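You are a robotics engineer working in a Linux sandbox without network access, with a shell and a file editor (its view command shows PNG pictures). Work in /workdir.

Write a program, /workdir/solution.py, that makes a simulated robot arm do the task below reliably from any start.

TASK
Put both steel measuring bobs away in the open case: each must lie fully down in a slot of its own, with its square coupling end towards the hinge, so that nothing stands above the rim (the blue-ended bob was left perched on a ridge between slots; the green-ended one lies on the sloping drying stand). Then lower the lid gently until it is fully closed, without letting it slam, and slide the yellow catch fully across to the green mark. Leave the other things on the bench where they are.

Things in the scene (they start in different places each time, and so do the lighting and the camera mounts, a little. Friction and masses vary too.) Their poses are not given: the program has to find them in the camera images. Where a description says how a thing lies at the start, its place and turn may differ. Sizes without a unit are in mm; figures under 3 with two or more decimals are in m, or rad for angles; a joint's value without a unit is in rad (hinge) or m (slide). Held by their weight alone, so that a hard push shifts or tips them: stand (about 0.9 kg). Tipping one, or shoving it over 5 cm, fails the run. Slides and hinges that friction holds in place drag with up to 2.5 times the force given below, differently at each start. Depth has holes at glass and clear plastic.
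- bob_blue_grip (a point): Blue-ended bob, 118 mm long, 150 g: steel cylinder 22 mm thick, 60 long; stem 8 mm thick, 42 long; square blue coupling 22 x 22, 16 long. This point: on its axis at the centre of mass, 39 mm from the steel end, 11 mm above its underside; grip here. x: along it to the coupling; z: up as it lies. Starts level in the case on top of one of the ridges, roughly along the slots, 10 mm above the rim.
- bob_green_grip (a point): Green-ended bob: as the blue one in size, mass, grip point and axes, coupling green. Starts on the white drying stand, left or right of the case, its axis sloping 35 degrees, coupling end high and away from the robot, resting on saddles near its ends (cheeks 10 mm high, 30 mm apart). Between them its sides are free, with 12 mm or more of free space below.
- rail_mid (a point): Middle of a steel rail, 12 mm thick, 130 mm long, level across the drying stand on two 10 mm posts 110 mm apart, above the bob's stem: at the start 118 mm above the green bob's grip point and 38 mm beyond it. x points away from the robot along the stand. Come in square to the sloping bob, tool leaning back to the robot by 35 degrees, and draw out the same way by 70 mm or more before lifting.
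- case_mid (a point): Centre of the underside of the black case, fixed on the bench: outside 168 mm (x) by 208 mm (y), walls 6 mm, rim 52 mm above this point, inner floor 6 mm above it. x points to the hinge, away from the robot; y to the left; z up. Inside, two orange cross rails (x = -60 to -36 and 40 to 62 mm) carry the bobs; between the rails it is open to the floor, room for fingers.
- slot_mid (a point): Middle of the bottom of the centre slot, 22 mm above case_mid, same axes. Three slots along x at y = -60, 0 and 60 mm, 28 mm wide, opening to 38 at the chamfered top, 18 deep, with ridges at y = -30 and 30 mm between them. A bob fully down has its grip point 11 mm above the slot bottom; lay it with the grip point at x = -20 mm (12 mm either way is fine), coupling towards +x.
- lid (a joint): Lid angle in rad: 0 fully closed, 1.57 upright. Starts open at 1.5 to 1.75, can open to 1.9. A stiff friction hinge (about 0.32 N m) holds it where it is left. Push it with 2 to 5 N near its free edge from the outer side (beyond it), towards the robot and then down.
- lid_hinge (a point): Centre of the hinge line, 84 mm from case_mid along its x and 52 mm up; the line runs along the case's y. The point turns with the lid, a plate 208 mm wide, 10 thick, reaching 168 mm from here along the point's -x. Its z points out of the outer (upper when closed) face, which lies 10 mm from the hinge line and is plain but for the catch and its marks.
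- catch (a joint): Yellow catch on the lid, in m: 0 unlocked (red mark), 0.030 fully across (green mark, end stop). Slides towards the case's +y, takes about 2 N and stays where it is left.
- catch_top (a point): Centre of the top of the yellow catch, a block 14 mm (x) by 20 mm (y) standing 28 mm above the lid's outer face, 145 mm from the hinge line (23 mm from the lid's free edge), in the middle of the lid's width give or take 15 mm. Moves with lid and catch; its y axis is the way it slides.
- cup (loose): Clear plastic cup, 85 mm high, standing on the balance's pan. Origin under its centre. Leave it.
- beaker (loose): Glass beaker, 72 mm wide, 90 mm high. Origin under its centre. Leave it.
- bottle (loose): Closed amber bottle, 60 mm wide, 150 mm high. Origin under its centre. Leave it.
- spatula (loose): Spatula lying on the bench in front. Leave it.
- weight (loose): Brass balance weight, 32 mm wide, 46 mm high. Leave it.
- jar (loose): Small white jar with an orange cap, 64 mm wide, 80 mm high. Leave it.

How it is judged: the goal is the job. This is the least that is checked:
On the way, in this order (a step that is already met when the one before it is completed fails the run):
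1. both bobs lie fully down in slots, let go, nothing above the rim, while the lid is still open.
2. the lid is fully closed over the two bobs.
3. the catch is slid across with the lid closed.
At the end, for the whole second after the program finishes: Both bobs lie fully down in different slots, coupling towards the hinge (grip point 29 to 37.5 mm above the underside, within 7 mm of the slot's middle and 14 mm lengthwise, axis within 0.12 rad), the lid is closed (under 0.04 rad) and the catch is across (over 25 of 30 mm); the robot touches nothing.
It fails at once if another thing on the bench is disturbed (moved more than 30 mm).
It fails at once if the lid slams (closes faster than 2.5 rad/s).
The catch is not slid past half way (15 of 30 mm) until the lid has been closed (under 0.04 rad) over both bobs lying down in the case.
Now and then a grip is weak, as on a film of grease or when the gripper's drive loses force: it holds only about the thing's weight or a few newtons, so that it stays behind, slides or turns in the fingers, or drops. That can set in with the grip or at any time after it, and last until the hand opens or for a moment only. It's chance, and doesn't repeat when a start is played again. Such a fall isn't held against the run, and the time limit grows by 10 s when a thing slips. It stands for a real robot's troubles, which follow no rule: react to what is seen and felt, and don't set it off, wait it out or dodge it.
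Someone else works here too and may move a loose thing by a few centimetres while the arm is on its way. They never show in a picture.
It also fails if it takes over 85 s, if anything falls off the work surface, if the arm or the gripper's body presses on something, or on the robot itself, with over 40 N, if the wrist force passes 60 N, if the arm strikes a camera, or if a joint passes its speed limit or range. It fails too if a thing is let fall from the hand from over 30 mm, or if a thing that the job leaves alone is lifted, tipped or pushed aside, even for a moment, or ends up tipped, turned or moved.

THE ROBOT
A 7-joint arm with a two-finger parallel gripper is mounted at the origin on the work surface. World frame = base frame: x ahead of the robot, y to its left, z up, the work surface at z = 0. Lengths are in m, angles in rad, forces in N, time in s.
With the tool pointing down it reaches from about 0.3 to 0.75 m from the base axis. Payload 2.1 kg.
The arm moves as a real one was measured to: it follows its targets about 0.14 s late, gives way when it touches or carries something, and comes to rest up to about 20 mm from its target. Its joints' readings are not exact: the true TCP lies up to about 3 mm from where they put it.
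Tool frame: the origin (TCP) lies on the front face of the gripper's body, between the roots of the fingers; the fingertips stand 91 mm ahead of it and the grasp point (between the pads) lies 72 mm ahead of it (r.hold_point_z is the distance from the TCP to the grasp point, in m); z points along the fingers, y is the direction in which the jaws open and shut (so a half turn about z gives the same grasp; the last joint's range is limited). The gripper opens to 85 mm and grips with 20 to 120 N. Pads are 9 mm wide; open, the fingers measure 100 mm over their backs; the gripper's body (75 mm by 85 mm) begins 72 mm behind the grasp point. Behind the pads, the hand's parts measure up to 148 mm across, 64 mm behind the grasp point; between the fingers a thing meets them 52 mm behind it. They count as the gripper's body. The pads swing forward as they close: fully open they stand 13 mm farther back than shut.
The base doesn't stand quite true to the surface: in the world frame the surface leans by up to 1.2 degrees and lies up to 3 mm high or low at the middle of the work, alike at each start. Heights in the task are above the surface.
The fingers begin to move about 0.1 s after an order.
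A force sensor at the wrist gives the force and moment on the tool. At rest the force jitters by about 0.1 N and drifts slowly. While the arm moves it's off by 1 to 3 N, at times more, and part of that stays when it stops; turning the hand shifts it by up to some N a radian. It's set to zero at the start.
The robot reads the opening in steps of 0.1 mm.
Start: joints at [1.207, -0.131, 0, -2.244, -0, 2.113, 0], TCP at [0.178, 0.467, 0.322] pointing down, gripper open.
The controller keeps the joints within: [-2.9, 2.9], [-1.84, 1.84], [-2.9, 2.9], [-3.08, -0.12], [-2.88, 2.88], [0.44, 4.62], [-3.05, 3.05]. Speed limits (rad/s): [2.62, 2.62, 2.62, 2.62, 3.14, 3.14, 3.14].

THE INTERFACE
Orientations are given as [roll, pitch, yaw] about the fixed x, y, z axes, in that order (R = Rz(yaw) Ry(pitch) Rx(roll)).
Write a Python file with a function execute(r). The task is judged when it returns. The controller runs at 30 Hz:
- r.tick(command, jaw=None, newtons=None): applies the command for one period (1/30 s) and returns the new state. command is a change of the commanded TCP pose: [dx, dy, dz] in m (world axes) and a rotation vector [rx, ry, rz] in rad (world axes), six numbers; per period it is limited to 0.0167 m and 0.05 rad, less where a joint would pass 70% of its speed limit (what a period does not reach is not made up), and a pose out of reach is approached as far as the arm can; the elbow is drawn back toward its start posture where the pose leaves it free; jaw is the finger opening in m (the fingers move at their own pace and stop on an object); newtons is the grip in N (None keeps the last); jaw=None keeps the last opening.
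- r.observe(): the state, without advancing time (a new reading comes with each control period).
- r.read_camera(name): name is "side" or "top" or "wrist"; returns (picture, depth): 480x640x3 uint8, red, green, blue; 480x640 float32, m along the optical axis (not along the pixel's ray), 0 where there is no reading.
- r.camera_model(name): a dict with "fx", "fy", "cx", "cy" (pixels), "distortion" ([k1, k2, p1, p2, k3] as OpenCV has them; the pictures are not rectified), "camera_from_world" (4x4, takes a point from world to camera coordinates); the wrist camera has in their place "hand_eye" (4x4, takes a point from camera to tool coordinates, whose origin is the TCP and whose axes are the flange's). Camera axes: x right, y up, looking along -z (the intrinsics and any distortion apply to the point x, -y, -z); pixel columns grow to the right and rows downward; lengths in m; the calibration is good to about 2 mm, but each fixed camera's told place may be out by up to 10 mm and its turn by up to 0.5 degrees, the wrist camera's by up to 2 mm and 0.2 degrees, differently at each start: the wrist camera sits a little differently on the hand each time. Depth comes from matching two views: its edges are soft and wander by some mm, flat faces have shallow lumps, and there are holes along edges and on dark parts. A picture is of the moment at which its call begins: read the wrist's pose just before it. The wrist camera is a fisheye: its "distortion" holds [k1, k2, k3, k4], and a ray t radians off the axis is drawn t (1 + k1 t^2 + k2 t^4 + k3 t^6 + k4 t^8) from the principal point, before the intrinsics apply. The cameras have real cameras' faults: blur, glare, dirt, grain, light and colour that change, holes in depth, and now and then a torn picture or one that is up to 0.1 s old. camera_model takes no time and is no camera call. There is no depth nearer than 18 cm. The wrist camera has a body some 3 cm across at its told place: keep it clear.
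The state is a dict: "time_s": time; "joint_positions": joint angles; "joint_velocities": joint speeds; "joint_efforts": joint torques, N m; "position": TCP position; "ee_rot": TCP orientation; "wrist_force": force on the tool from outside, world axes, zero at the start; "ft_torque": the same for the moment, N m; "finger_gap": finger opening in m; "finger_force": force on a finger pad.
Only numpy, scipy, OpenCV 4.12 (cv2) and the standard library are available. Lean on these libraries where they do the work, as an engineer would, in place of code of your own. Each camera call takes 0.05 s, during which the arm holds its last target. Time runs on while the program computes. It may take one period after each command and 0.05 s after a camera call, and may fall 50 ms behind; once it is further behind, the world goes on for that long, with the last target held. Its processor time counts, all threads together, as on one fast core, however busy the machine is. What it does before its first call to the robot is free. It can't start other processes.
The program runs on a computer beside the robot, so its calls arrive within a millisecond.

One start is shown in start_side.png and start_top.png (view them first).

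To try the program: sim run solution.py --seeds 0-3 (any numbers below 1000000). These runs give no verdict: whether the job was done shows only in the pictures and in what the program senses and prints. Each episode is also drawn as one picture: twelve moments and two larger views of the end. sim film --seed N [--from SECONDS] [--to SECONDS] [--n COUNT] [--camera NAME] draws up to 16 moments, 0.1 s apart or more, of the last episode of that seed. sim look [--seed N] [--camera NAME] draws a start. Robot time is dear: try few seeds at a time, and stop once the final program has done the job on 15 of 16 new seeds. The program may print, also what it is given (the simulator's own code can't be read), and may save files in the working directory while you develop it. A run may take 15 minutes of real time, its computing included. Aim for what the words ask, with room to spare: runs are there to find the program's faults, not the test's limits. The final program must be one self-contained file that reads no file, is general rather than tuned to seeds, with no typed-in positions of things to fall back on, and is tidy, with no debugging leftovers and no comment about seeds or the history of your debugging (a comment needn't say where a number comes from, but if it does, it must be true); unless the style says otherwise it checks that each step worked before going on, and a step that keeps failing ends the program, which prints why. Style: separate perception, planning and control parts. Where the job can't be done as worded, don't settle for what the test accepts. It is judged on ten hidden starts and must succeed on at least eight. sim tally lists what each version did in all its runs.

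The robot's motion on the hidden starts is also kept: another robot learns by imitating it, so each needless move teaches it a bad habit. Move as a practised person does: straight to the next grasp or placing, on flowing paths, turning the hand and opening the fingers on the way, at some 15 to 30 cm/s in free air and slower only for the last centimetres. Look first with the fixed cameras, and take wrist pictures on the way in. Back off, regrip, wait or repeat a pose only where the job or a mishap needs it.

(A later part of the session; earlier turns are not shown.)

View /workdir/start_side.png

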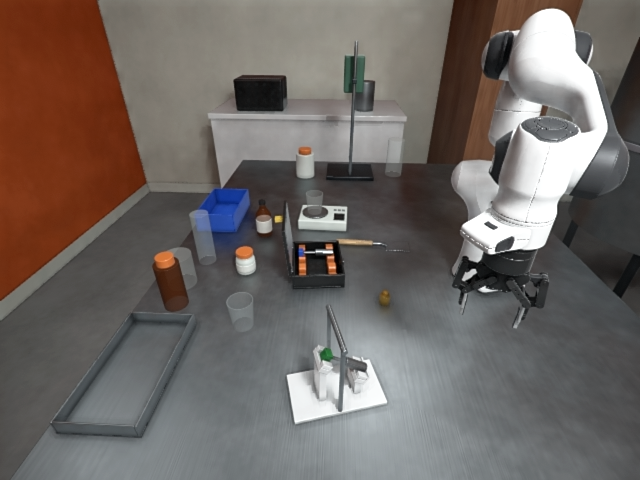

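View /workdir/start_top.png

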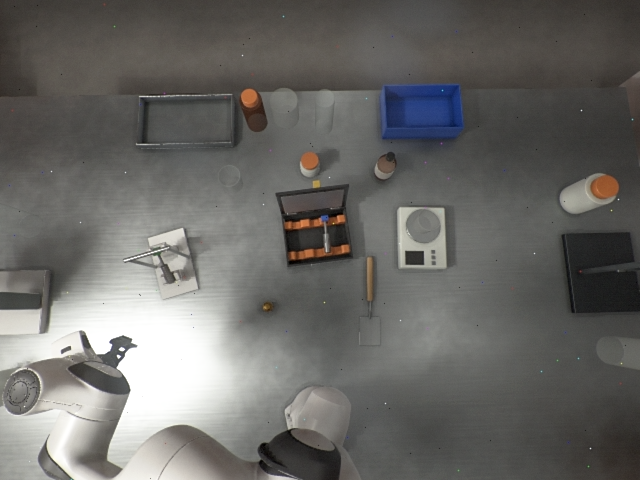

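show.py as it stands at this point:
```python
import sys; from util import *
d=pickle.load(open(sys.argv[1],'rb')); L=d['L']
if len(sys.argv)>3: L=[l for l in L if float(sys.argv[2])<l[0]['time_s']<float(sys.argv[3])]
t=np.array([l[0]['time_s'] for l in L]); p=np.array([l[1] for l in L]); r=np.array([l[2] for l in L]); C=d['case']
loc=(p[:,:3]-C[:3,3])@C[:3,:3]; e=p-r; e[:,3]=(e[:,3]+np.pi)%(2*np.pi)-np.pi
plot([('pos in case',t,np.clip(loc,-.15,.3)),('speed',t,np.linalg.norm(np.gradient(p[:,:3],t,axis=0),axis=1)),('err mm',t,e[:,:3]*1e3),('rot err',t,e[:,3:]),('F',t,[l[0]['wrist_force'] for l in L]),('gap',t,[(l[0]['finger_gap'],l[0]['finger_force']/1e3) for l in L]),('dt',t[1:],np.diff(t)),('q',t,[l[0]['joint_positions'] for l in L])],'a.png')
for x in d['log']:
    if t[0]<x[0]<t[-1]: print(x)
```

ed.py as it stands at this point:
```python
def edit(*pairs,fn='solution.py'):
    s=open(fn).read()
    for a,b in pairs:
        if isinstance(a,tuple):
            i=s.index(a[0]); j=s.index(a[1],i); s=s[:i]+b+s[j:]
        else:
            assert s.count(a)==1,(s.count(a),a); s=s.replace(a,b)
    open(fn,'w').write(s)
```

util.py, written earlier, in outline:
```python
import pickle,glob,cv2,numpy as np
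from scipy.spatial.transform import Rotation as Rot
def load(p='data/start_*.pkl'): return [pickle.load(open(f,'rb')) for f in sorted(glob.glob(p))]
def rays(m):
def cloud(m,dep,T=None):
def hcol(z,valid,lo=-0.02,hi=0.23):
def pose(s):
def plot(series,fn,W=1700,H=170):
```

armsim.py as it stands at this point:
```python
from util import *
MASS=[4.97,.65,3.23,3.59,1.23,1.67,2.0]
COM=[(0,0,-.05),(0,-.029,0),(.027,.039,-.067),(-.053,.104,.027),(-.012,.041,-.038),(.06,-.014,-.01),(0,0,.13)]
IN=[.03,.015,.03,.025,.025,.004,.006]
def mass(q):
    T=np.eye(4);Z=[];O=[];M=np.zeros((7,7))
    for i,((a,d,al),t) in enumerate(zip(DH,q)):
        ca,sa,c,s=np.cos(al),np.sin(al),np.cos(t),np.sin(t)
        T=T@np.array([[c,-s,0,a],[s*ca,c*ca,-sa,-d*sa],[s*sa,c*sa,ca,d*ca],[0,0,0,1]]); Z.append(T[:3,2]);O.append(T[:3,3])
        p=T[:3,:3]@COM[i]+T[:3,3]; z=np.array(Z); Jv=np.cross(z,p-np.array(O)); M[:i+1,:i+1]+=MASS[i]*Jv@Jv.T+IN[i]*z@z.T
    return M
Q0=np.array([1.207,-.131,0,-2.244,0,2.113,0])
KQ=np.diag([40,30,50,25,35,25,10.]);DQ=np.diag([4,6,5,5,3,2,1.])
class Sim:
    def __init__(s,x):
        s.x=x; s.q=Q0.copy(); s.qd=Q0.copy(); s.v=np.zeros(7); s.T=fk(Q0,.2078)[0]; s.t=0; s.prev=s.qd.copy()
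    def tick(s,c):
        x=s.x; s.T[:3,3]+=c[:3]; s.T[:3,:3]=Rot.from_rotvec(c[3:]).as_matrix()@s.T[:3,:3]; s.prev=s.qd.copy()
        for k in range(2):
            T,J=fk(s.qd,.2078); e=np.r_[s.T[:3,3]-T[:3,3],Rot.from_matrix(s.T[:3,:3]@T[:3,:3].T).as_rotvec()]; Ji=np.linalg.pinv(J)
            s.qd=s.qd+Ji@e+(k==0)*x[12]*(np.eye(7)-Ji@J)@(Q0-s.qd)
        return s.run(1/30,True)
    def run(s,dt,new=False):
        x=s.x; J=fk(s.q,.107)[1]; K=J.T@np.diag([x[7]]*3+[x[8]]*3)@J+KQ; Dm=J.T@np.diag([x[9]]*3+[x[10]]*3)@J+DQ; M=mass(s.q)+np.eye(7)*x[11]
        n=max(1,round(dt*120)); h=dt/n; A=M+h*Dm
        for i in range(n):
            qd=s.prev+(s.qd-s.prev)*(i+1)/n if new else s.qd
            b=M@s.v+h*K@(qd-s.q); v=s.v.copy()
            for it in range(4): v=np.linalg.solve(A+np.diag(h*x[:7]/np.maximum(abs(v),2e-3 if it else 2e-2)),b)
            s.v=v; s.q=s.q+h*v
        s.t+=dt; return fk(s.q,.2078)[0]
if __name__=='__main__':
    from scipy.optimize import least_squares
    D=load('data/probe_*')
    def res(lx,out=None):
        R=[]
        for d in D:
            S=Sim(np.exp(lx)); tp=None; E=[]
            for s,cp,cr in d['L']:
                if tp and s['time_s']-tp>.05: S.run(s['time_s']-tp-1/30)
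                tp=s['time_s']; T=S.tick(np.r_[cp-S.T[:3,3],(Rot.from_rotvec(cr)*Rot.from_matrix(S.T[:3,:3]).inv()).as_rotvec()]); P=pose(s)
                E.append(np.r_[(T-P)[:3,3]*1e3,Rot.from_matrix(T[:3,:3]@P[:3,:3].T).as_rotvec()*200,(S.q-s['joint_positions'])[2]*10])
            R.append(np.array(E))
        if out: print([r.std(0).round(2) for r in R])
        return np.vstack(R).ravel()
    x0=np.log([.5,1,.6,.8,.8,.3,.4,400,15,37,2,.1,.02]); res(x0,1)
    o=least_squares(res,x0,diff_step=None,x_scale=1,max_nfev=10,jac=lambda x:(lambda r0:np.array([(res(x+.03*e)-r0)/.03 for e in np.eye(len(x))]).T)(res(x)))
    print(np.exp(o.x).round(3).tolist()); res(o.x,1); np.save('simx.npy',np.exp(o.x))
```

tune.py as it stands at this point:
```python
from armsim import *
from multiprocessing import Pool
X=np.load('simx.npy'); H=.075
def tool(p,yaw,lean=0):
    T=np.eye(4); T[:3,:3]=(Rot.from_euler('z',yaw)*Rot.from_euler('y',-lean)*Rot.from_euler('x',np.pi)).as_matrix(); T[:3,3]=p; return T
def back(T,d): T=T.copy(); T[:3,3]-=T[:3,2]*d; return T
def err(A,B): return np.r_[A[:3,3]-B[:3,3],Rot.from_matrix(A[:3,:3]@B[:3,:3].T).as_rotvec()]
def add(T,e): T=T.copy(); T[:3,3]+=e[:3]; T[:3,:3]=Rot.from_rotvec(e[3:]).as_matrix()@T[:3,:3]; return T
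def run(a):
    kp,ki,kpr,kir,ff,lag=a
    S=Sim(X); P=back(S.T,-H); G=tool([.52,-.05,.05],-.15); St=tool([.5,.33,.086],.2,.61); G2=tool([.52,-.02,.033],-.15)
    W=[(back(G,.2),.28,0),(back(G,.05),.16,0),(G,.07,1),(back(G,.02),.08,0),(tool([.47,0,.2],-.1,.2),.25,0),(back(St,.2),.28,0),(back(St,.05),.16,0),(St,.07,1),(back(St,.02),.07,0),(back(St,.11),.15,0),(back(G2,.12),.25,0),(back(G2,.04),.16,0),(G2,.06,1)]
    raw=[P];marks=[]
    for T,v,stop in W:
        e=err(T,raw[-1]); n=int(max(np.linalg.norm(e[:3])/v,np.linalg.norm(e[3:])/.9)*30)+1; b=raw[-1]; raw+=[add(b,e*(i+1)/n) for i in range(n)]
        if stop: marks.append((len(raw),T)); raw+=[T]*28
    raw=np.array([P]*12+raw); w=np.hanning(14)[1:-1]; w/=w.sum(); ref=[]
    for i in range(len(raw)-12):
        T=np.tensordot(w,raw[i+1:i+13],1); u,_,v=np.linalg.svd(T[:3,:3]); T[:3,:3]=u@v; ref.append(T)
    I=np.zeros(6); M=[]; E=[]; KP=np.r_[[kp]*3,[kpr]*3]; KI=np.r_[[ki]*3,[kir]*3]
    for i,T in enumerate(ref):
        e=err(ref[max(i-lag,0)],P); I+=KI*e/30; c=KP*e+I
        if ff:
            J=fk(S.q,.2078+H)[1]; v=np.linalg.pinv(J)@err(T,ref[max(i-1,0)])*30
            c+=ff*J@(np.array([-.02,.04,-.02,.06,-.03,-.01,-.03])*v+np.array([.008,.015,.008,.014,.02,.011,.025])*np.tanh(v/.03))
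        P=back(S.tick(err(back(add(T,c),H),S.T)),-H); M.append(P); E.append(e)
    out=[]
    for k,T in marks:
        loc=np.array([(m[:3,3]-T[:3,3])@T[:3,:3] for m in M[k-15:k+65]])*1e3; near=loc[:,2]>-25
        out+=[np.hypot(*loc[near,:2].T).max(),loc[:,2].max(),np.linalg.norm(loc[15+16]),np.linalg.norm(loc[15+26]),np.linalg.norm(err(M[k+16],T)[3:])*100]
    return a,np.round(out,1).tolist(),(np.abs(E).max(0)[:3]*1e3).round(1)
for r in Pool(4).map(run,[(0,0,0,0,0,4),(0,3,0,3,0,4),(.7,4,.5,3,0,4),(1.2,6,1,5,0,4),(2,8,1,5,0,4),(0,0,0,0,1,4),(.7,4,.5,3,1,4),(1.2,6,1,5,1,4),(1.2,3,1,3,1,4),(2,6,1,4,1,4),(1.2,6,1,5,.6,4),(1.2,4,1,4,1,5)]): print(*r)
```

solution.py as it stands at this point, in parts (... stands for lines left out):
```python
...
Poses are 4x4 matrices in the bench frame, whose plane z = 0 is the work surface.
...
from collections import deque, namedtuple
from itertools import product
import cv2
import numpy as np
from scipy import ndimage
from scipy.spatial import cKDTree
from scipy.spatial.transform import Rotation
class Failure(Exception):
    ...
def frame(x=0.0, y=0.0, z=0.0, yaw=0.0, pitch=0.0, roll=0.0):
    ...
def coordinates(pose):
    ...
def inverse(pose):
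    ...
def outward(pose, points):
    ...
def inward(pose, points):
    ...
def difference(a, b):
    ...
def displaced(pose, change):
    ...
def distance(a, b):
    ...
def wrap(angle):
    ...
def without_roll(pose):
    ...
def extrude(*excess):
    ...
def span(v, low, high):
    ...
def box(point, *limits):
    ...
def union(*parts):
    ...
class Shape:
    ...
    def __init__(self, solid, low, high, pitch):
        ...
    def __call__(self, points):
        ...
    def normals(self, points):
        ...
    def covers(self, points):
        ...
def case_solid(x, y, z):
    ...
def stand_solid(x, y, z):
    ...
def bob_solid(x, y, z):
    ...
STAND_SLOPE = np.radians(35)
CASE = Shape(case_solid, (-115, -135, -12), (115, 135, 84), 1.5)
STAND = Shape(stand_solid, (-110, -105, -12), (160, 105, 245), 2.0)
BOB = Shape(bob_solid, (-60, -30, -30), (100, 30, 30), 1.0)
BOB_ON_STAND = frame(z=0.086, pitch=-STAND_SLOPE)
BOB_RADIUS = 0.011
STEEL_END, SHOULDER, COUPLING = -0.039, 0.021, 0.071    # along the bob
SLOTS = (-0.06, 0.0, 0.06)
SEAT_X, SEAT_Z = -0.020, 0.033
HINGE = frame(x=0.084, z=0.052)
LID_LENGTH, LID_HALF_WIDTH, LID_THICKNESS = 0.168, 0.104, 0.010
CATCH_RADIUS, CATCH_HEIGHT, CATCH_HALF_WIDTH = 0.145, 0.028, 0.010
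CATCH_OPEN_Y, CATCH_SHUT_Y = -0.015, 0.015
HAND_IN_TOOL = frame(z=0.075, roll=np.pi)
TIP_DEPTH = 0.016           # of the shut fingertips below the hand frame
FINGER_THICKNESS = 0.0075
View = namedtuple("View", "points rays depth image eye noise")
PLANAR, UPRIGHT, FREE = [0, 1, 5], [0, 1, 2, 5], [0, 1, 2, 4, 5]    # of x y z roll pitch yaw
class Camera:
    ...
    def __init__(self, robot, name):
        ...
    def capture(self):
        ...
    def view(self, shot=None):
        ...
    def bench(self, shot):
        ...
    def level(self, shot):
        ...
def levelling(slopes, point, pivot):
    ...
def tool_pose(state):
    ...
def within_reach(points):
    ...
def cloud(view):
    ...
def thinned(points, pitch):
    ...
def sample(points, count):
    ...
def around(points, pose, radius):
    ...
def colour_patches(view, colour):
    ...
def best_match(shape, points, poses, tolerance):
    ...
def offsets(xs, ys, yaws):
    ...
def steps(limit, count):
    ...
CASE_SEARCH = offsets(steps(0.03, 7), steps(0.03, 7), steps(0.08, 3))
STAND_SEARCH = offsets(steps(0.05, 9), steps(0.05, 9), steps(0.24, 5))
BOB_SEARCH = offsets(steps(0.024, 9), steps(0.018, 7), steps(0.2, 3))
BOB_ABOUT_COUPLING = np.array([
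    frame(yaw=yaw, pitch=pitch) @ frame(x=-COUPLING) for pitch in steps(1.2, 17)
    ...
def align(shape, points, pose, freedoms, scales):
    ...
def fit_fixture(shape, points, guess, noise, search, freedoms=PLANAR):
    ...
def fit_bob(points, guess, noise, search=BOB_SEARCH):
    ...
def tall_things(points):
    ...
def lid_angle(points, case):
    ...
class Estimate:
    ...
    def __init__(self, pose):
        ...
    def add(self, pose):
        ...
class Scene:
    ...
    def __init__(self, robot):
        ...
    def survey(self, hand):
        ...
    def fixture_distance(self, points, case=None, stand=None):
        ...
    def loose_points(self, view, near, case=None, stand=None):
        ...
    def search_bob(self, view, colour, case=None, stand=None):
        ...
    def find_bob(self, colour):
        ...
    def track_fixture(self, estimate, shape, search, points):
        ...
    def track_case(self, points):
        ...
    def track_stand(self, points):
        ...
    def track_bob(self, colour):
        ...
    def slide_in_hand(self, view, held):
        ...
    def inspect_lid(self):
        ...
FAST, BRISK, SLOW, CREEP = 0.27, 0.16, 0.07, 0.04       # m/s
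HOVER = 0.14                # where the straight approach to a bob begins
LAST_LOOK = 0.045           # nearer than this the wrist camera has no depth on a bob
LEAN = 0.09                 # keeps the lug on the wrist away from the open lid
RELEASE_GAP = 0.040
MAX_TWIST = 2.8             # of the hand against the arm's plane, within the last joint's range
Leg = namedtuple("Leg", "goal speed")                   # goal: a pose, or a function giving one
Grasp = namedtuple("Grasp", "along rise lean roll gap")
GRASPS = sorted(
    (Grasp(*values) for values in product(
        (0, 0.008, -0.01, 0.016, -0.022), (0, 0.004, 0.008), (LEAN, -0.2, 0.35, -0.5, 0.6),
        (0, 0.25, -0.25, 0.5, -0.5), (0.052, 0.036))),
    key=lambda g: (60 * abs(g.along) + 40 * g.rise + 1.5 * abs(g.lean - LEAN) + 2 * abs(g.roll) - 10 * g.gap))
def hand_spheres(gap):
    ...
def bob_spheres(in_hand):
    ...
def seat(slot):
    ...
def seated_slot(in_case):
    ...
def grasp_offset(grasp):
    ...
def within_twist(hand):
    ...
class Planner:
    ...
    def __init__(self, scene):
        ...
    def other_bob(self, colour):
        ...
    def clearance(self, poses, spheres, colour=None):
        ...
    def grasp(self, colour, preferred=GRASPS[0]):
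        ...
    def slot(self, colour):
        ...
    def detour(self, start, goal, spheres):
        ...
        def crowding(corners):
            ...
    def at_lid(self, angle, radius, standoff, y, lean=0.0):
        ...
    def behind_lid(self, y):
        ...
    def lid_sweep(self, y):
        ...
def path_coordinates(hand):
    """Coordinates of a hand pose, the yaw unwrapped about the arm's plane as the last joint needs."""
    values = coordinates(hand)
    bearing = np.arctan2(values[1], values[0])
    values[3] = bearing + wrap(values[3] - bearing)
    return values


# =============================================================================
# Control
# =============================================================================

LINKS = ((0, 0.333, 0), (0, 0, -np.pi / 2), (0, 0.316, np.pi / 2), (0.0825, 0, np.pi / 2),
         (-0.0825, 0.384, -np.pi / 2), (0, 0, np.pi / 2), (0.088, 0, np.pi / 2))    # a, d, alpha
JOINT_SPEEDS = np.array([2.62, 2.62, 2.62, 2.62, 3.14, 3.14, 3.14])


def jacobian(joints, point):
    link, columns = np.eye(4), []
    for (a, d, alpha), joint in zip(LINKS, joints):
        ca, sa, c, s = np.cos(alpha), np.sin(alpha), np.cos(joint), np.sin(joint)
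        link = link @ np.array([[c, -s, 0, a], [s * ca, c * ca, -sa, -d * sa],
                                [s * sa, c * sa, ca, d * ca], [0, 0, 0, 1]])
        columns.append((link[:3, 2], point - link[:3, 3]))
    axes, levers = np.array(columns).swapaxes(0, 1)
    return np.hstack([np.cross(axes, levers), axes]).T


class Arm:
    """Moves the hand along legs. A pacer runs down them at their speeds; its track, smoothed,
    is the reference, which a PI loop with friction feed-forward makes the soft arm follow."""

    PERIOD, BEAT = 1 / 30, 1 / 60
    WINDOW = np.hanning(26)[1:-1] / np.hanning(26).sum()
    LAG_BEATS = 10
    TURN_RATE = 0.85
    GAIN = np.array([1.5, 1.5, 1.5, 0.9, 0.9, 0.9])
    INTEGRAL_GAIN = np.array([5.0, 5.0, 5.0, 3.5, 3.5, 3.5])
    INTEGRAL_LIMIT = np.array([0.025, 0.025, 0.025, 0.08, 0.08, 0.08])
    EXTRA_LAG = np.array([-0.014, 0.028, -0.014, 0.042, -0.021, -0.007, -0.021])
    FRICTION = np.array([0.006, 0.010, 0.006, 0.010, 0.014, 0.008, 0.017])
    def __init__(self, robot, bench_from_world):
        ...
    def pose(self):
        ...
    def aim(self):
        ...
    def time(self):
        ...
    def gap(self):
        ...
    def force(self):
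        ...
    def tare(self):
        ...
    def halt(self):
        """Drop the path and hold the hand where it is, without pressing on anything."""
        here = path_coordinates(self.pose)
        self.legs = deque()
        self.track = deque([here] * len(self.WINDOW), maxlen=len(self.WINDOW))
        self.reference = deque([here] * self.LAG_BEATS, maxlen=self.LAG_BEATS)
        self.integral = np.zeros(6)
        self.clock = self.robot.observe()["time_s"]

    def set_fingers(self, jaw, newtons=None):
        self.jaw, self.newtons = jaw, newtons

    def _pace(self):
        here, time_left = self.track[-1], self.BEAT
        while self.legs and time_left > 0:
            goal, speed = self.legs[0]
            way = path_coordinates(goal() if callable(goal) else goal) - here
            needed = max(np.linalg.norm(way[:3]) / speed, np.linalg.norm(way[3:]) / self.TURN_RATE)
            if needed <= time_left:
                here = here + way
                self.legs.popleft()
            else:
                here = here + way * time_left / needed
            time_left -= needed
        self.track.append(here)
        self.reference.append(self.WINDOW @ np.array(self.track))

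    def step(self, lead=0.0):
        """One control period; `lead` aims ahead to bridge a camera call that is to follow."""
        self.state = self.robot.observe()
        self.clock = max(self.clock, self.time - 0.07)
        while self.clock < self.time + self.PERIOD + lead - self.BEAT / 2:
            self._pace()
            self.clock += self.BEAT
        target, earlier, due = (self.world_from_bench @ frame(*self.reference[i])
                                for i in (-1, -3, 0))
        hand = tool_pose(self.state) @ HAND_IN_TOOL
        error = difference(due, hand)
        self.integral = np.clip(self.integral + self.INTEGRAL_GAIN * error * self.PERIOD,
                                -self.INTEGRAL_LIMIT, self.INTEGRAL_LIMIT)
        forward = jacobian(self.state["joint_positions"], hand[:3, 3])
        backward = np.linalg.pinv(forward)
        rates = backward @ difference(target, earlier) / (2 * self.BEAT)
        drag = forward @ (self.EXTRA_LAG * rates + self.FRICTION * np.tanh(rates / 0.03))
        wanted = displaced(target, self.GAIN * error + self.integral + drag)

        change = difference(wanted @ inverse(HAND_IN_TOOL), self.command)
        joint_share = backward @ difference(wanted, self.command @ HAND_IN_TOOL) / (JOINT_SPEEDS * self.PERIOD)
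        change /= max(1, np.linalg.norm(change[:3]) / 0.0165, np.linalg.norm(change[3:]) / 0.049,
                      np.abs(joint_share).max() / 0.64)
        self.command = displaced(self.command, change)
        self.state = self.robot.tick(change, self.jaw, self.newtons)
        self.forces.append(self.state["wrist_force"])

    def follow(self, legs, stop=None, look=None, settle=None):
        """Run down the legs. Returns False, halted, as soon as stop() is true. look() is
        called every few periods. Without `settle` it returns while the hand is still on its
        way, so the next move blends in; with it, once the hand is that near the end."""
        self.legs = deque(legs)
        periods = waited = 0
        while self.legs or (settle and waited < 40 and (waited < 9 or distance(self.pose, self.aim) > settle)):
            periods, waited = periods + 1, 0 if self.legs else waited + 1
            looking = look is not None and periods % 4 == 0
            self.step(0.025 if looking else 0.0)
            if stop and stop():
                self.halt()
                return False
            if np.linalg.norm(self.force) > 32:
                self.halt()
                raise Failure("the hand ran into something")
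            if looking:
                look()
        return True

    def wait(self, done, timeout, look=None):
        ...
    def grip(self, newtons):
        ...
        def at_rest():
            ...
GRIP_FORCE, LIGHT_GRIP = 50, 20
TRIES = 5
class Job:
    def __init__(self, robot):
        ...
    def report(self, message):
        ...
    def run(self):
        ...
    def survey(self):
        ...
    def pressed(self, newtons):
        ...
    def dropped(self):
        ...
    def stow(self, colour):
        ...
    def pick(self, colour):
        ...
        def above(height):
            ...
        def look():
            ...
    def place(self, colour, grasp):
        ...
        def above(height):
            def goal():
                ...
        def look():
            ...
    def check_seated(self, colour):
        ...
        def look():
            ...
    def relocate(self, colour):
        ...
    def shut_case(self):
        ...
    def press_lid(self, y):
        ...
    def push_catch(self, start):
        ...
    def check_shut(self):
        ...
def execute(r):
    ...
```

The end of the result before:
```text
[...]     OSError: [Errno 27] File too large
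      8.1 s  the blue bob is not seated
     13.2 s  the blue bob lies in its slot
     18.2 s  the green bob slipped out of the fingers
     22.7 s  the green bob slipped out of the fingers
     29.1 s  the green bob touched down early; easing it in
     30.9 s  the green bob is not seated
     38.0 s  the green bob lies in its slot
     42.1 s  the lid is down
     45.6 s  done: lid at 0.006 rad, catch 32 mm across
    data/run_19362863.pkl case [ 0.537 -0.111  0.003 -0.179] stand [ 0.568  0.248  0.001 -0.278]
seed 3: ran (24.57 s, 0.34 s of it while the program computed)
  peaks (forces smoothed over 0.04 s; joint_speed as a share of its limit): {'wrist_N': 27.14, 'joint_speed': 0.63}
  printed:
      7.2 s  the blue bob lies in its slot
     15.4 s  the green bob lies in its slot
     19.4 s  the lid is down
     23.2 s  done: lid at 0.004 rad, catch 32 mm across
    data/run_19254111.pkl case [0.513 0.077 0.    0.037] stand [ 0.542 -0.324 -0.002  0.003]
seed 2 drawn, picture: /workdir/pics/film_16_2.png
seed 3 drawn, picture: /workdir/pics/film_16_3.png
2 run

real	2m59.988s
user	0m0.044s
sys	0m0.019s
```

```bash
cd /workdir; ls -la data/run*; wc -l solution.py; python show.py data/run_19254111.pkl
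```

View /workdir/a.png

View /workdir/pics/film_16_2.png

```text
-rw-r--r-- 1 agent agent 52768539 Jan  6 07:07 data/run_19254111.pkl
-rw-r--r-- 1 agent agent 67108864 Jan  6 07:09 data/run_19362863.pkl
1110 solution.py
(2.59, 'blue', [-0.0189, -0.028, 0.05, -0.0342, -0.0072], False)
(2.77, 'blue', [-0.0188, -0.0283, 0.05, -0.04, -0.0112], True)
(2.96, 'blue', [-0.019, -0.0284, 0.05, -0.0437, -0.0082], True)
(3.14, 'blue', [-0.0186, -0.0283, 0.05, -0.0443, -0.0123], True)
(3.33, 'blue', [-0.0188, -0.0283, 0.0502, -0.0385, -0.0064], True)
(3.51, 'blue', [-0.019, -0.0283, 0.0502, -0.0317, -0.0064], True)
(5.41, 'slide', None)
(5.59, 'slide', np.float64(-0.03536318000174641))
(5.78, 'slide', None)
(7.24, 'blue', [-0.0213, -0.0017, 0.0322, 0.0096, -0.0076], False)
(8.76, 'green', [0.0155, -0.4025, 0.0843, -0.0336, -0.6166], False)
(8.94, 'green', [0.0145, -0.4025, 0.0832, -0.0364, -0.6173], True)
(9.12, 'green', [0.0142, -0.4027, 0.0828, -0.0415, -0.6152], True)
(9.31, 'green', [0.0142, -0.4027, 0.0825, -0.051, -0.6114], True)
(9.49, 'green', [0.0143, -0.4024, 0.0826, -0.0365, -0.613], True)
(9.71, 'green', [0.0139, -0.4024, 0.0825, -0.0395, -0.6124], True)
(12.31, 'slide', np.float64(-0.0032679603775144853))
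(12.49, 'slide', np.float64(-0.003267960377514402))
(12.68, 'slide', np.float64(-0.0032679603775144714))
(12.86, 'slide', np.float64(-0.0032679603775143742))
(13.04, 'slide', np.float64(-0.0032679603775144367))
(13.22, 'slide', np.float64(-0.003267960377514506))
(13.41, 'slide', np.float64(-0.0032679603775144436))
(13.59, 'slide', np.float64(-0.003267960377514409))
(13.78, 'slide', np.float64(-0.003267960377514416))
(13.99, 'slide', None)
(15.43, 'green', [-0.0227, -0.0626, 0.0321, -0.0021, -0.0015], False)
```

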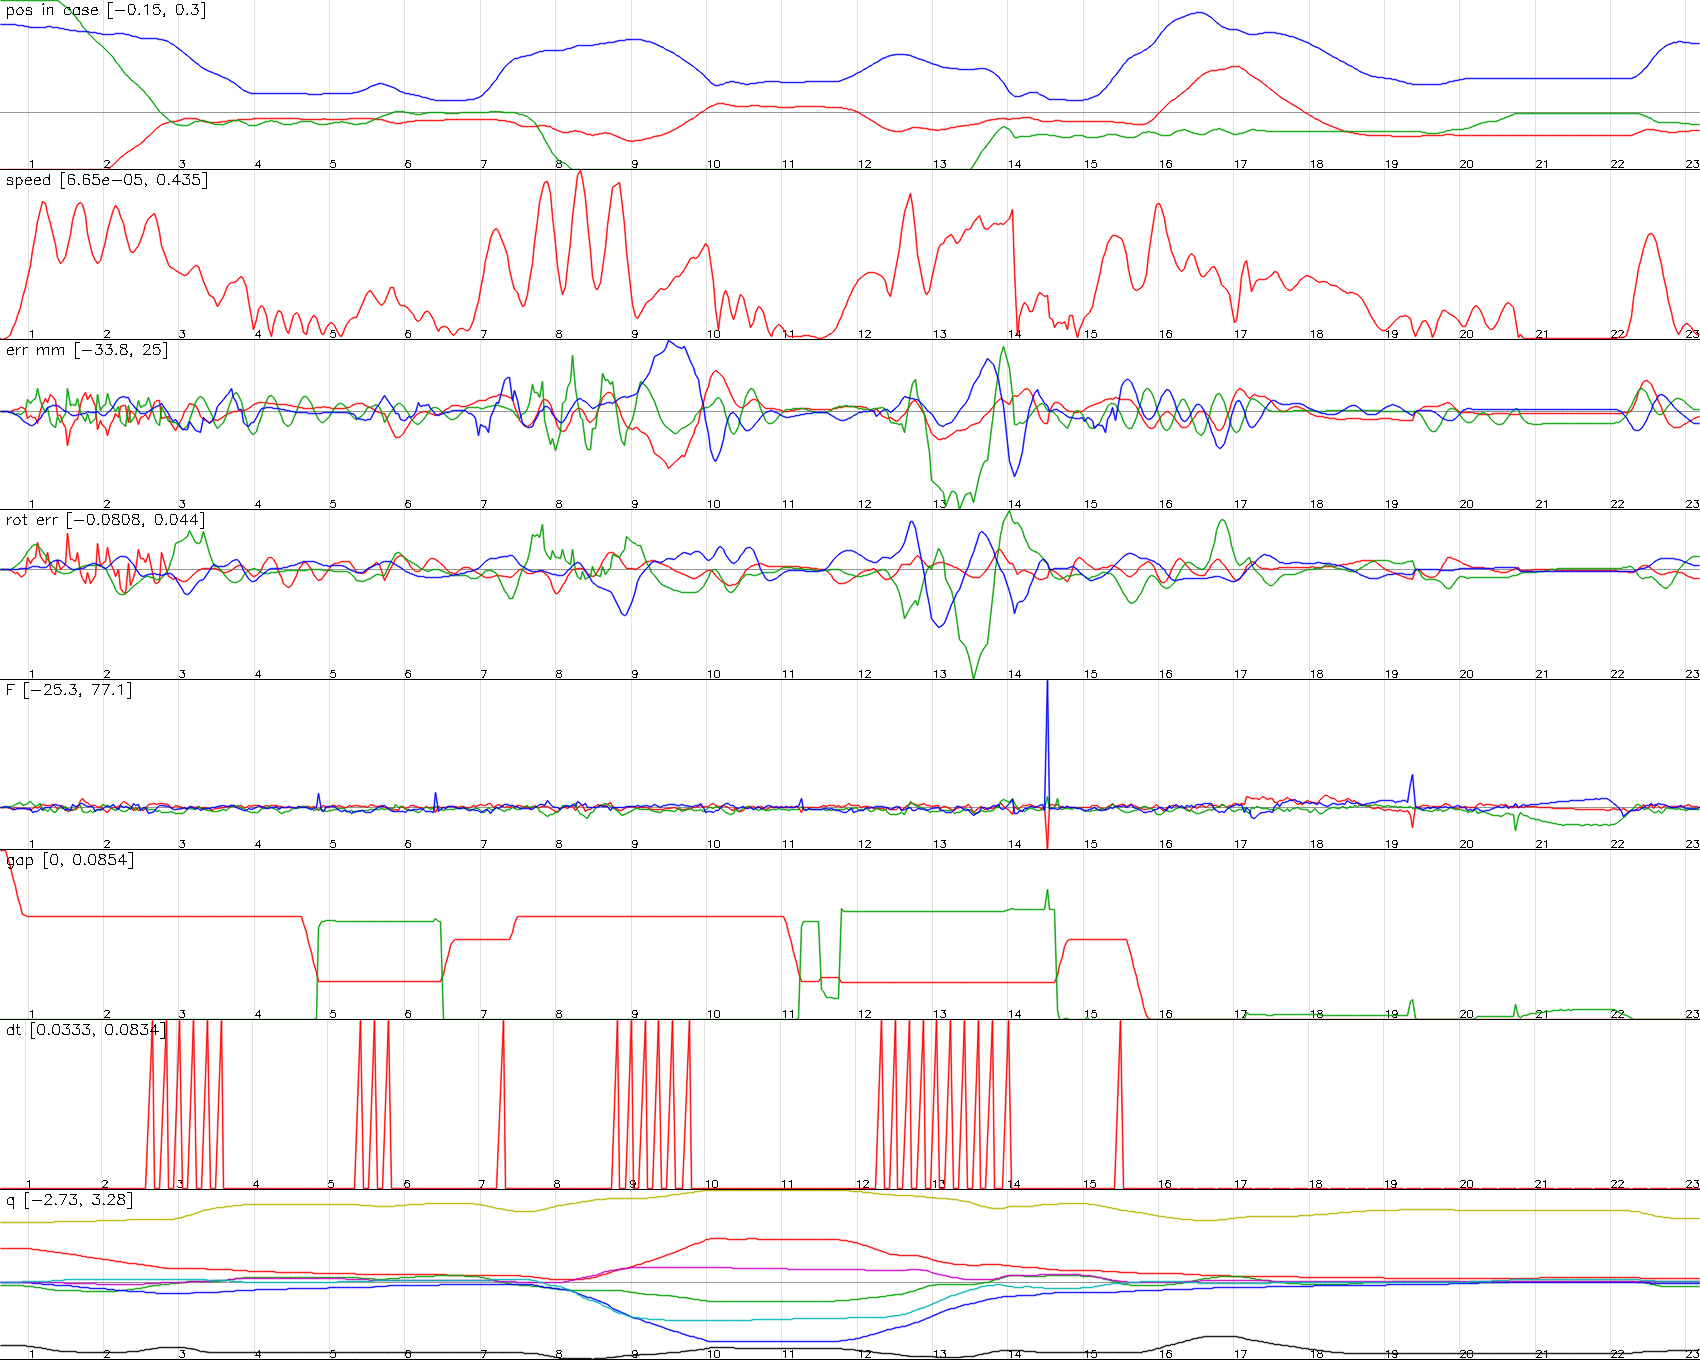

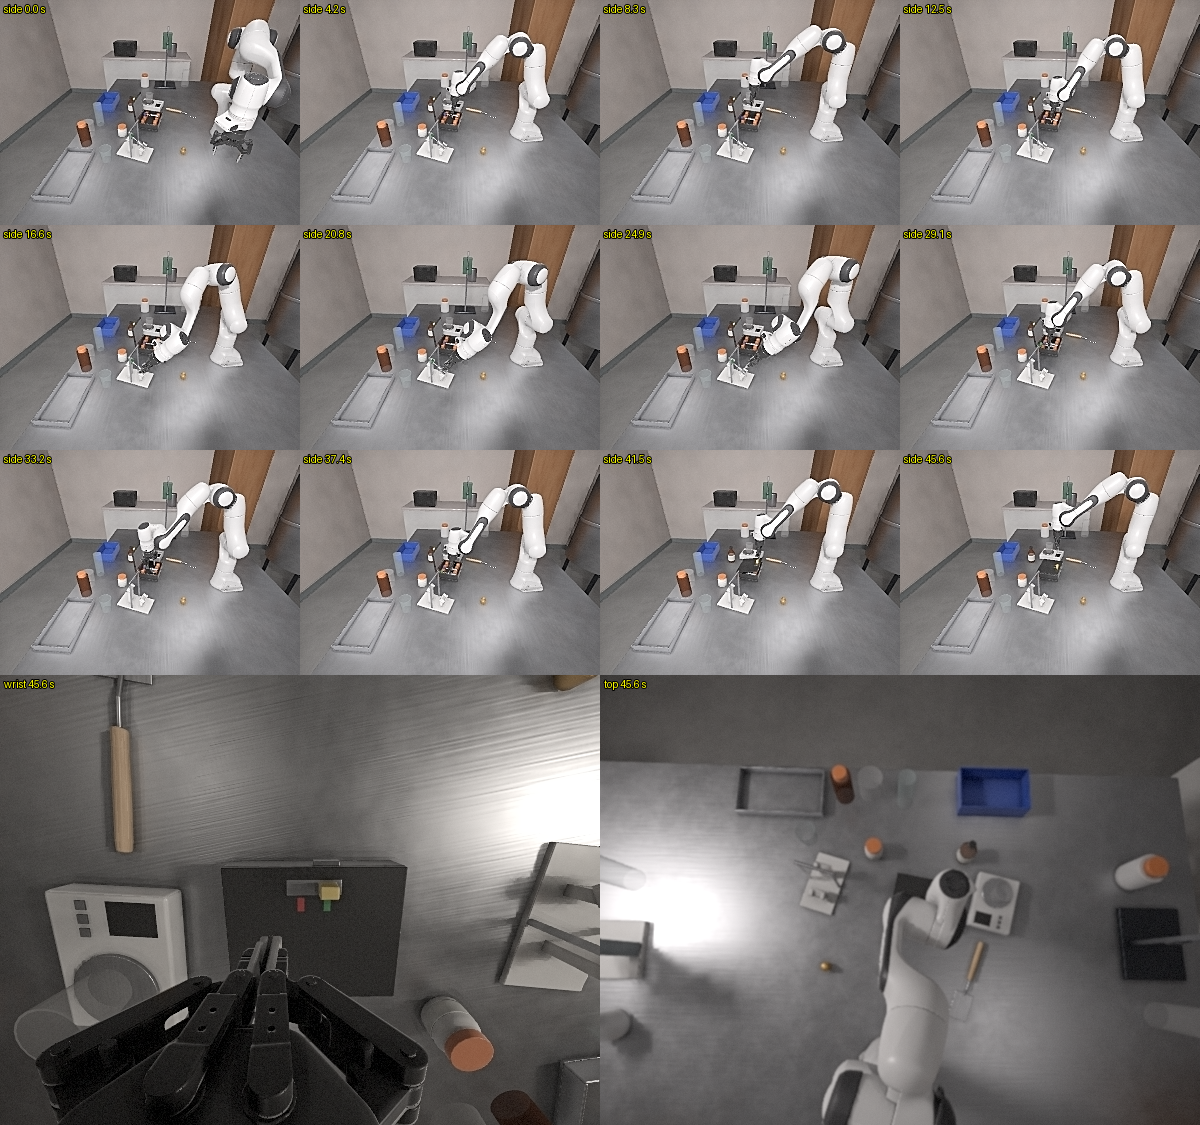

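```bash
cd /workdir; rm data/run_19362863.pkl; cat > e3.py <<'E'
from ed import edit
edit(('s.t=0; s.prev=s.qd.copy()','s.t=0; s.prev=s.qd.copy(); s.H=[Q0.copy()]*20'),
('''            b=M@s.v''','''            s.H=s.H[1:]+[qd]; k=min(x[13]*120,17); a=k-int(k); qd=s.H[-1-int(k)]*(1-a)+s.H[-2-int(k)]*a
            b=M@s.v'''),
(("    x0=np.log","    print(np.exp"),'''    x0=np.log([.56,.6,.74,1,1.4,.69,.55,330,24,33,3,.2,.012,.025]); res(x0,1)
    from multiprocessing import Pool
    pool=Pool(4)
    def jac(x):
        R=pool.map(res,[x]+[x+.04*e for e in np.eye(len(x))]); return np.array([(r-R[0])/.04 for r in R[1:]]).T
    o=least_squares(res,x0,max_nfev=10,jac=jac)
'''),fn='armsim.py')
E
python e3.py; sed -i "s/    from multiprocessing import Pool/    import multiprocessing as mp; Pool=mp.get_context('fork').Pool/" armsim.py; time OMP_NUM_THREADS=1 python armsim.py
cat > v8.py <<'E'
from util import *
np.set_printoptions(precision=2,suppress=True,linewidth=200)
Q0=np.array([1.207,-.131,0,-2.244,0,2.113,0])
for d in load('data/probe_*')+load('data/run_*'):
    Q=np.array([l[0]['joint_positions'] for l in d['L']]); X=[];Y=[]
    for a,b in zip(Q[:-1],Q[1:]):
        n=np.linalg.svd(fk(a,.2)[1])[2][-1]; X.append(n*(n@(Q0-a))); Y.append(n*(n@(b-a)))
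    X=np.array(X);Y=np.array(Y); k=(X*Y).sum()/(X*X).sum(); print(k,np.std(Y-k*X)/np.std(Y)); print(Q[::60])
E
python v8.py
```

```text
[array([1.73, 2.03, 2.11, 1.5 , 1.24, 0.83, 1.91]), array([1.96, 1.73, 3.3 , 1.87, 1.86, 0.99, 3.83])]
[0.385, 0.56, 0.272, 1.132, 1.057, 0.453, 0.402, 428.403, 19.388, 25.927, 1.899, 0.0, 0.007, 0.064]
[array([1.81, 1.77, 2.04, 1.42, 1.14, 0.73, 1.89]), array([1.76, 1.6 , 2.98, 1.89, 1.72, 1.05, 3.82])]
0.0019213284014315988 0.9595919132487848
[[ 1.21 -0.13  0.   -2.24 -0.    2.11 -0.  ]
 [ 0.45 -0.35 -0.44 -2.39 -0.15  2.07  0.04]
 [ 0.1   0.03 -0.3  -2.23 -0.02  2.25 -0.01]
 [-0.06  0.19 -0.14 -2.27  0.01  2.45 -0.03]
 [-0.12  0.19 -0.07 -2.26  0.01  2.45 -0.03]
 [-0.15 -0.2  -0.04 -2.27  0.01  2.08 -0.03]
 [-0.12 -0.22  0.74 -2.47 -0.66  2.6   1.43]
 [ 0.15  0.07  0.39 -2.36 -1.05  2.61  1.69]]
-0.006586164784736039 0.8697719395765549
[[ 1.21 -0.13 -0.   -2.24 -0.    2.11 -0.  ]
 [ 0.64 -0.33 -0.31 -2.39 -0.08  2.1   0.14]
 [ 0.37 -0.08 -0.22 -2.36 -0.05  2.27  0.16]
 [ 0.26  0.1  -0.11 -2.39 -0.01  2.49  0.14]
 [ 0.21  0.1  -0.06 -2.38 -0.01  2.49  0.14]
 [ 0.19 -0.32 -0.03 -2.39 -0.01  2.08  0.14]
 [ 0.22 -0.31 -0.95 -2.55  0.48  2.79 -1.17]
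 [ 0.02  0.11 -0.65 -2.38  1.2   2.72 -1.66]]
-0.0007499370488636166 0.9958632621746248
[[ 1.21 -0.13 -0.   -2.24  0.    2.11 -0.  ]
 [ 0.56 -0.14 -0.38 -2.36 -0.04  2.22  0.1 ]
 [ 0.31  0.18 -0.21 -2.49  0.12  2.76 -0.  ]
 [ 0.24  0.14 -0.09 -2.48  0.06  2.72  0.07]
 [ 0.78 -0.44 -1.48 -2.56  0.53  3.   -1.32]
 [ 1.53 -0.67 -2.11 -2.36  0.45  3.27 -1.3 ]
 [ 0.62  0.11 -0.55 -2.45  0.14  2.6  -0.09]
 [ 0.31 -0.12 -0.29 -2.37 -0.02  2.37  0.01]
 [ 0.18 -0.08 -0.14 -2.37  0.02  2.37 -0.01]
 [ 0.12  0.01 -0.06 -2.55  0.03  2.56 -0.01]
 [ 0.15  0.01  0.   -2.53  0.03  2.54  0.09]]

real	1m19.502s
user	3m53.085s
sys	0m0.332s
```

```bash
cd /workdir; cp solution.py v1_solution.py; cat > e4.py <<'E'
from ed import edit
edit(('''    def _pace(self):
        here, time_left''','''    def _pace(self, backward):
        """Advance the pacer by one beat; `backward` turns a hand motion into joint motions."""
        here, time_left'''),
('''            needed = max(np.linalg.norm(way[:3]) / speed, np.linalg.norm(way[3:]) / self.TURN_RATE)
''','''            turns = backward @ difference(frame(*(here + 0.01 * way)), frame(*here)) / 0.01
            needed = max(np.linalg.norm(way[:3]) / speed, np.linalg.norm(way[3:]) / self.TURN_RATE,
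                         np.abs(turns / JOINT_SPEEDS).max() / self.JOINT_SHARE)
'''),
(('        self.clock = max(self.clock','        rates = backward'),'''        joints, hand = self.state["joint_positions"], tool_pose(self.state) @ HAND_IN_TOOL
        forward = jacobian(joints)
        backward = np.linalg.pinv(forward)
        at_pacer = np.linalg.pinv(jacobian(joints + backward @ difference(self.world_from_bench @ self.aim, hand)))
        self.clock = max(self.clock, self.time - 0.07)
        while self.clock < self.time + self.PERIOD + lead - self.BEAT / 2:
            self._pace(at_pacer)
            self.clock += self.BEAT
        late = round((self.LAG + lead) / self.BEAT)
        target, earlier, due = (self.world_from_bench @ frame(*self.reference[i]) for i in (-1, -3, -1 - late))

        error = difference(due, hand)
        self.integral = np.clip(self.integral + self.INTEGRAL_GAIN * error * self.PERIOD,
                                -self.INTEGRAL_LIMIT, self.INTEGRAL_LIMIT)
'''),
('    LAG_BEATS = 10\n    TURN_RATE = 0.85\n','    LAG = 0.183\n    TURN_RATE, JOINT_SHARE = 0.85, 0.4\n'),
('deque([here] * self.LAG_BEATS, maxlen=self.LAG_BEATS)','deque([here] * 20, maxlen=20)'),
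('def jacobian(joints, point):\n','def jacobian(joints):\n    """Of the hand frame, in world axes."""\n'),
('''point - link[:3, 3]))
    axes, levers = np.array(columns).swapaxes(0, 1)
    return np.hstack([np.cross(axes, levers), axes]).T''','''link[:3, 3]))
    axes, origins = np.array(columns).swapaxes(0, 1)
    hand = origins[-1] + (TCP_REACH + HAND_IN_TOOL[2, 3]) * axes[-1]
    return np.hstack([np.cross(axes, hand - origins), axes]).T'''),
('JOINT_SPEEDS = np','TCP_REACH = 0.208           # from the origin of the last link\nJOINT_SPEEDS = np'),
('periods % 4 == 0','periods % 5 == 0'),
)
edit(('''            s.qd=s.qd+Ji@e+(k==0)*x[12]*(np.eye(7)-Ji@J)@(Q0-s.qd)
''','''            s.qd=s.qd+Ji@e+(k==0)*.024*(np.eye(7)-Ji@J)[:,2]*(0-s.qd[2])
        k=np.abs((s.qd-s.prev)/np.array([2.62]*4+[3.14]*3)).max()*30/.7
        if k>1: s.qd=s.prev+(s.qd-s.prev)/k; s.T=fk(s.qd,.2078)[0]
'''),fn='armsim.py')
E
python e4.py; sed -i 's/a.reference\[0\].copy()/a.reference[-10].copy()/' rec.txt
cat > off.py <<'E'
import sys, multiprocessing as mp
from armsim import *
import solution as S
from scipy.spatial import cKDTree
np.set_printoptions(precision=2,suppress=True,linewidth=220)
X=np.load('simx.npy'); X[11]=.02
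LAY=[((.467,-.115,-.216),1.51,(.4375,.373,-.17)),((.505,.08,-.19),1.63,(.482,.40,.356)),((.512,.07,.04),1.57,(.543,-.33,.0)),((.552,.128,.19),1.7,(.367,-.33,.125)),((.544,-.107,-.18),1.7,(.58,.246,-.27)),((.557,.026,-.05),1.74,(.381,.335,.255)),((.453,.012,-.1),1.73,(.34,-.41,-.116)),((.568,-.047,-.13),1.59,(.427,.32,-.19)),((.546,.142,.12),1.67,(.41,.424,.215)),((.584,.017,.117),1.75,(.454,.394,-.11)),((.568,0,-.2),1.5,(.52,.285,-.07)),((.6,-.1,-.16),1.75,(.44,.307,-.03))]
class Rob:
    def __init__(s): s.S=Sim(X); s.gap=.085; s.jaw=.085; s.L=[]; s.job=None
    def observe(s):
        T=fk(s.S.q,.2078)[0]; return dict(time_s=s.S.t,joint_positions=s.S.q.copy(),position=T[:3,3],ee_rot=Rot.from_matrix(T[:3,:3]).as_euler('xyz'),wrist_force=np.zeros(3),finger_gap=s.gap,finger_force=0)
    def tick(s,c,jaw=None,n=None):
        s.S.tick(c); s.jaw=s.jaw if jaw is None else jaw; g=max(s.jaw,.022*(s.job.stage<2)); s.gap+=np.clip(g-s.gap,-.005,.005); st=s.observe(); a=s.job.arm
        s.L.append((st,S.coordinates(S.tool_pose(st)@S.HAND_IN_TOOL),a.reference[-10].copy(),a.reference[-1].copy())); return st
class Sc(S.Scene):
    def __init__(s,r,lay):
        s.r=r; s.floor=0; s.bench_from_world=np.eye(4); c,s.lid,t=lay; s.case=S.Estimate(S.frame(c[0],c[1],0,c[2])); s.stand=S.Estimate(S.frame(t[0],t[1],0,t[2])); s.clutter=cKDTree([[2,2,2]]); s.wrist=s
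        s.bobs=dict(blue=S.Estimate(s.case.pose@S.frame(-.018,.03,.051)),green=S.Estimate(s.stand.pose@S.BOB_ON_STAND))
    def survey(s,h): pass
    def view(s): s.r.S.run(.05)
    def track_bob(s,c): s.view(); s.bobs[c].add(s.bobs[c].pose); return S.inverse(s.case.pose)@s.bobs[c].pose
    def track_case(s,p): pass
    def slide_in_hand(s,*a): return None
    def inspect_lid(s): s.view(); return 0,.015
S.cloud=lambda v:None
def run(a):
    i,par=a
    for k,v in par.items():
        if hasattr(S.Arm,k): setattr(S.Arm,k,np.repeat(v,3) if isinstance(v,tuple) else v)
    if 'ff' in par: S.Arm.FRICTION=F0*par['ff'][0]; S.Arm.EXTRA_LAG=E0*par['ff'][1]
    r=Rob(); sc=Sc(r,LAY[i]); S.Scene=lambda r:sc; j=r.job=S.Job(r); j.stage=0; msgs=[]
    def rep(m): msgs.append(m); j.stage+='lies' in m
    j.report=rep
    try: j.run()
    except S.Failure as e: msgs.append(str(e))
    P=np.array([l[1] for l in r.L]); R=np.array([l[3] for l in r.L]); t=np.array([l[0]['time_s'] for l in r.L]); Q=np.array([l[0]['joint_positions'] for l in r.L])
    Rf=np.array([np.interp(np.arange(t[0],t[-1],.003),t,R[:,k]) for k in range(3)]).T; dev=cKDTree(Rf).query(P[:,:3])[0]*1e3
    low=(P[:,2]<.075)|(np.linalg.norm(P[:,:3]-(sc.stand.pose@S.BOB_ON_STAND)[:3,3],axis=1)<.035)
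    v=np.gradient(P[:,:3],t,axis=0); acc=np.linalg.norm(np.gradient(v,t,axis=0),axis=1)
    return dict(T=t[-1],dev=dev.max(),lowmax=dev[low].max(),lowrms=np.sqrt((dev[low]**2).mean()),acc=np.sqrt((acc**2).mean()),qmin=Q.min(0),qmax=Q.max(0),msgs=[m for m in msgs if not any(w in m for w in('lies','done','is down'))],L=r.L,case=sc.case.pose,log=[])
F0=S.Arm.FRICTION.copy(); E0=S.Arm.EXTRA_LAG.copy()
if __name__=='__main__':
    pool=mp.get_context('fork').Pool(4)
    if sys.argv[1]=='tune':
        for par in eval(sys.argv[2]):
            R=pool.map(run,[(i,par) for i in (0,2,4,9)]); print(par,{k:round(float(np.mean([r[k] for r in R])),2) for k in('T','dev','lowmax','lowrms','acc')},sum(len(r['msgs']) for r in R),flush=True)
    else:
        for i,r in enumerate(pool.map(run,[(i,{}) for i in range(len(LAY))])):
            print(i,{k:round(float(r[k]),1) for k in('T','dev','lowmax','lowrms')},r['qmin'],r['qmax'],r['msgs']); pickle.dump(r,open('data/off%d.pkl'%i,'wb'))
E
time OMP_NUM_THREADS=1 python off.py tune "[dict(GAIN=g,INTEGRAL_GAIN=i,ff=f,LAG=l) for g,i,f,l in [((1.5,.9),(5,3.5),[1,1],.183),((.6,.4),(3,2.5),[1,1],.183),((.6,.4),(3,2.5),[0,0],.183),((.6,.4),(3,2.5),[1,0],.183),((.6,.4),(3,2.5),[1,1.6],.183),((.6,.4),(3,2.5),[1.5,1],.183),((.3,.3),(3,2.5),[1,1],.183),((.6,.4),(1.5,1.5),[1,1],.183),((.6,.4),(3,2.5),[1,1],.217),((.6,.4),(3,2.5),[1,1],.15),((.9,.4),(3,2.5),[1,1],.2)]]"
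```

```text
{'GAIN': (1.5, 0.9), 'INTEGRAL_GAIN': (5, 3.5), 'ff': [1, 1], 'LAG': 0.183} {'T': 32.28, 'dev': 108.72, 'lowmax': 101.21, 'lowrms': 48.67, 'acc': 4.94} 3
{'GAIN': (0.6, 0.4), 'INTEGRAL_GAIN': (3, 2.5), 'ff': [1, 1], 'LAG': 0.183} {'T': 23.75, 'dev': 16.85, 'lowmax': 15.6, 'lowrms': 4.76, 'acc': 0.64} 0
{'GAIN': (0.6, 0.4), 'INTEGRAL_GAIN': (3, 2.5), 'ff': [0, 0], 'LAG': 0.183} {'T': 21.8, 'dev': 11.82, 'lowmax': 11.55, 'lowrms': 4.64, 'acc': 0.6} 0
{'GAIN': (0.6, 0.4), 'INTEGRAL_GAIN': (3, 2.5), 'ff': [1, 0], 'LAG': 0.183} {'T': 22.73, 'dev': 15.78, 'lowmax': 15.35, 'lowrms': 4.81, 'acc': 0.62} 0
{'GAIN': (0.6, 0.4), 'INTEGRAL_GAIN': (3, 2.5), 'ff': [1, 1.6], 'LAG': 0.183} {'T': 24.15, 'dev': 21.65, 'lowmax': 15.82, 'lowrms': 5.14, 'acc': 0.69} 0
{'GAIN': (0.6, 0.4), 'INTEGRAL_GAIN': (3, 2.5), 'ff': [1.5, 1], 'LAG': 0.183} {'T': 24.75, 'dev': 19.22, 'lowmax': 18.35, 'lowrms': 5.12, 'acc': 0.7} 0
{'GAIN': (0.3, 0.3), 'INTEGRAL_GAIN': (3, 2.5), 'ff': [1, 1], 'LAG': 0.183} {'T': 23.0, 'dev': 17.26, 'lowmax': 14.74, 'lowrms': 4.16, 'acc': 0.57} 0
{'GAIN': (0.6, 0.4), 'INTEGRAL_GAIN': (1.5, 1.5), 'ff': [1, 1], 'LAG': 0.183} {'T': 23.76, 'dev': 14.1, 'lowmax': 13.18, 'lowrms': 3.84, 'acc': 0.56} 0
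{'GAIN': (0.6, 0.4), 'INTEGRAL_GAIN': (3, 2.5), 'ff': [1, 1], 'LAG': 0.217} {'T': 25.23, 'dev': 16.88, 'lowmax': 15.82, 'lowrms': 4.22, 'acc': 0.57} 0
{'GAIN': (0.6, 0.4), 'INTEGRAL_GAIN': (3, 2.5), 'ff': [1, 1], 'LAG': 0.15} {'T': 22.95, 'dev': 16.06, 'lowmax': 15.24, 'lowrms': 5.7, 'acc': 0.72} 0
{'GAIN': (0.9, 0.4), 'INTEGRAL_GAIN': (3, 2.5), 'ff': [1, 1], 'LAG': 0.2} {'T': 25.34, 'dev': 74.37, 'lowmax': 61.93, 'lowrms': 19.46, 'acc': 3.11} 3

real	0m37.537s
user	2m11.562s
sys	0m0.815s
```

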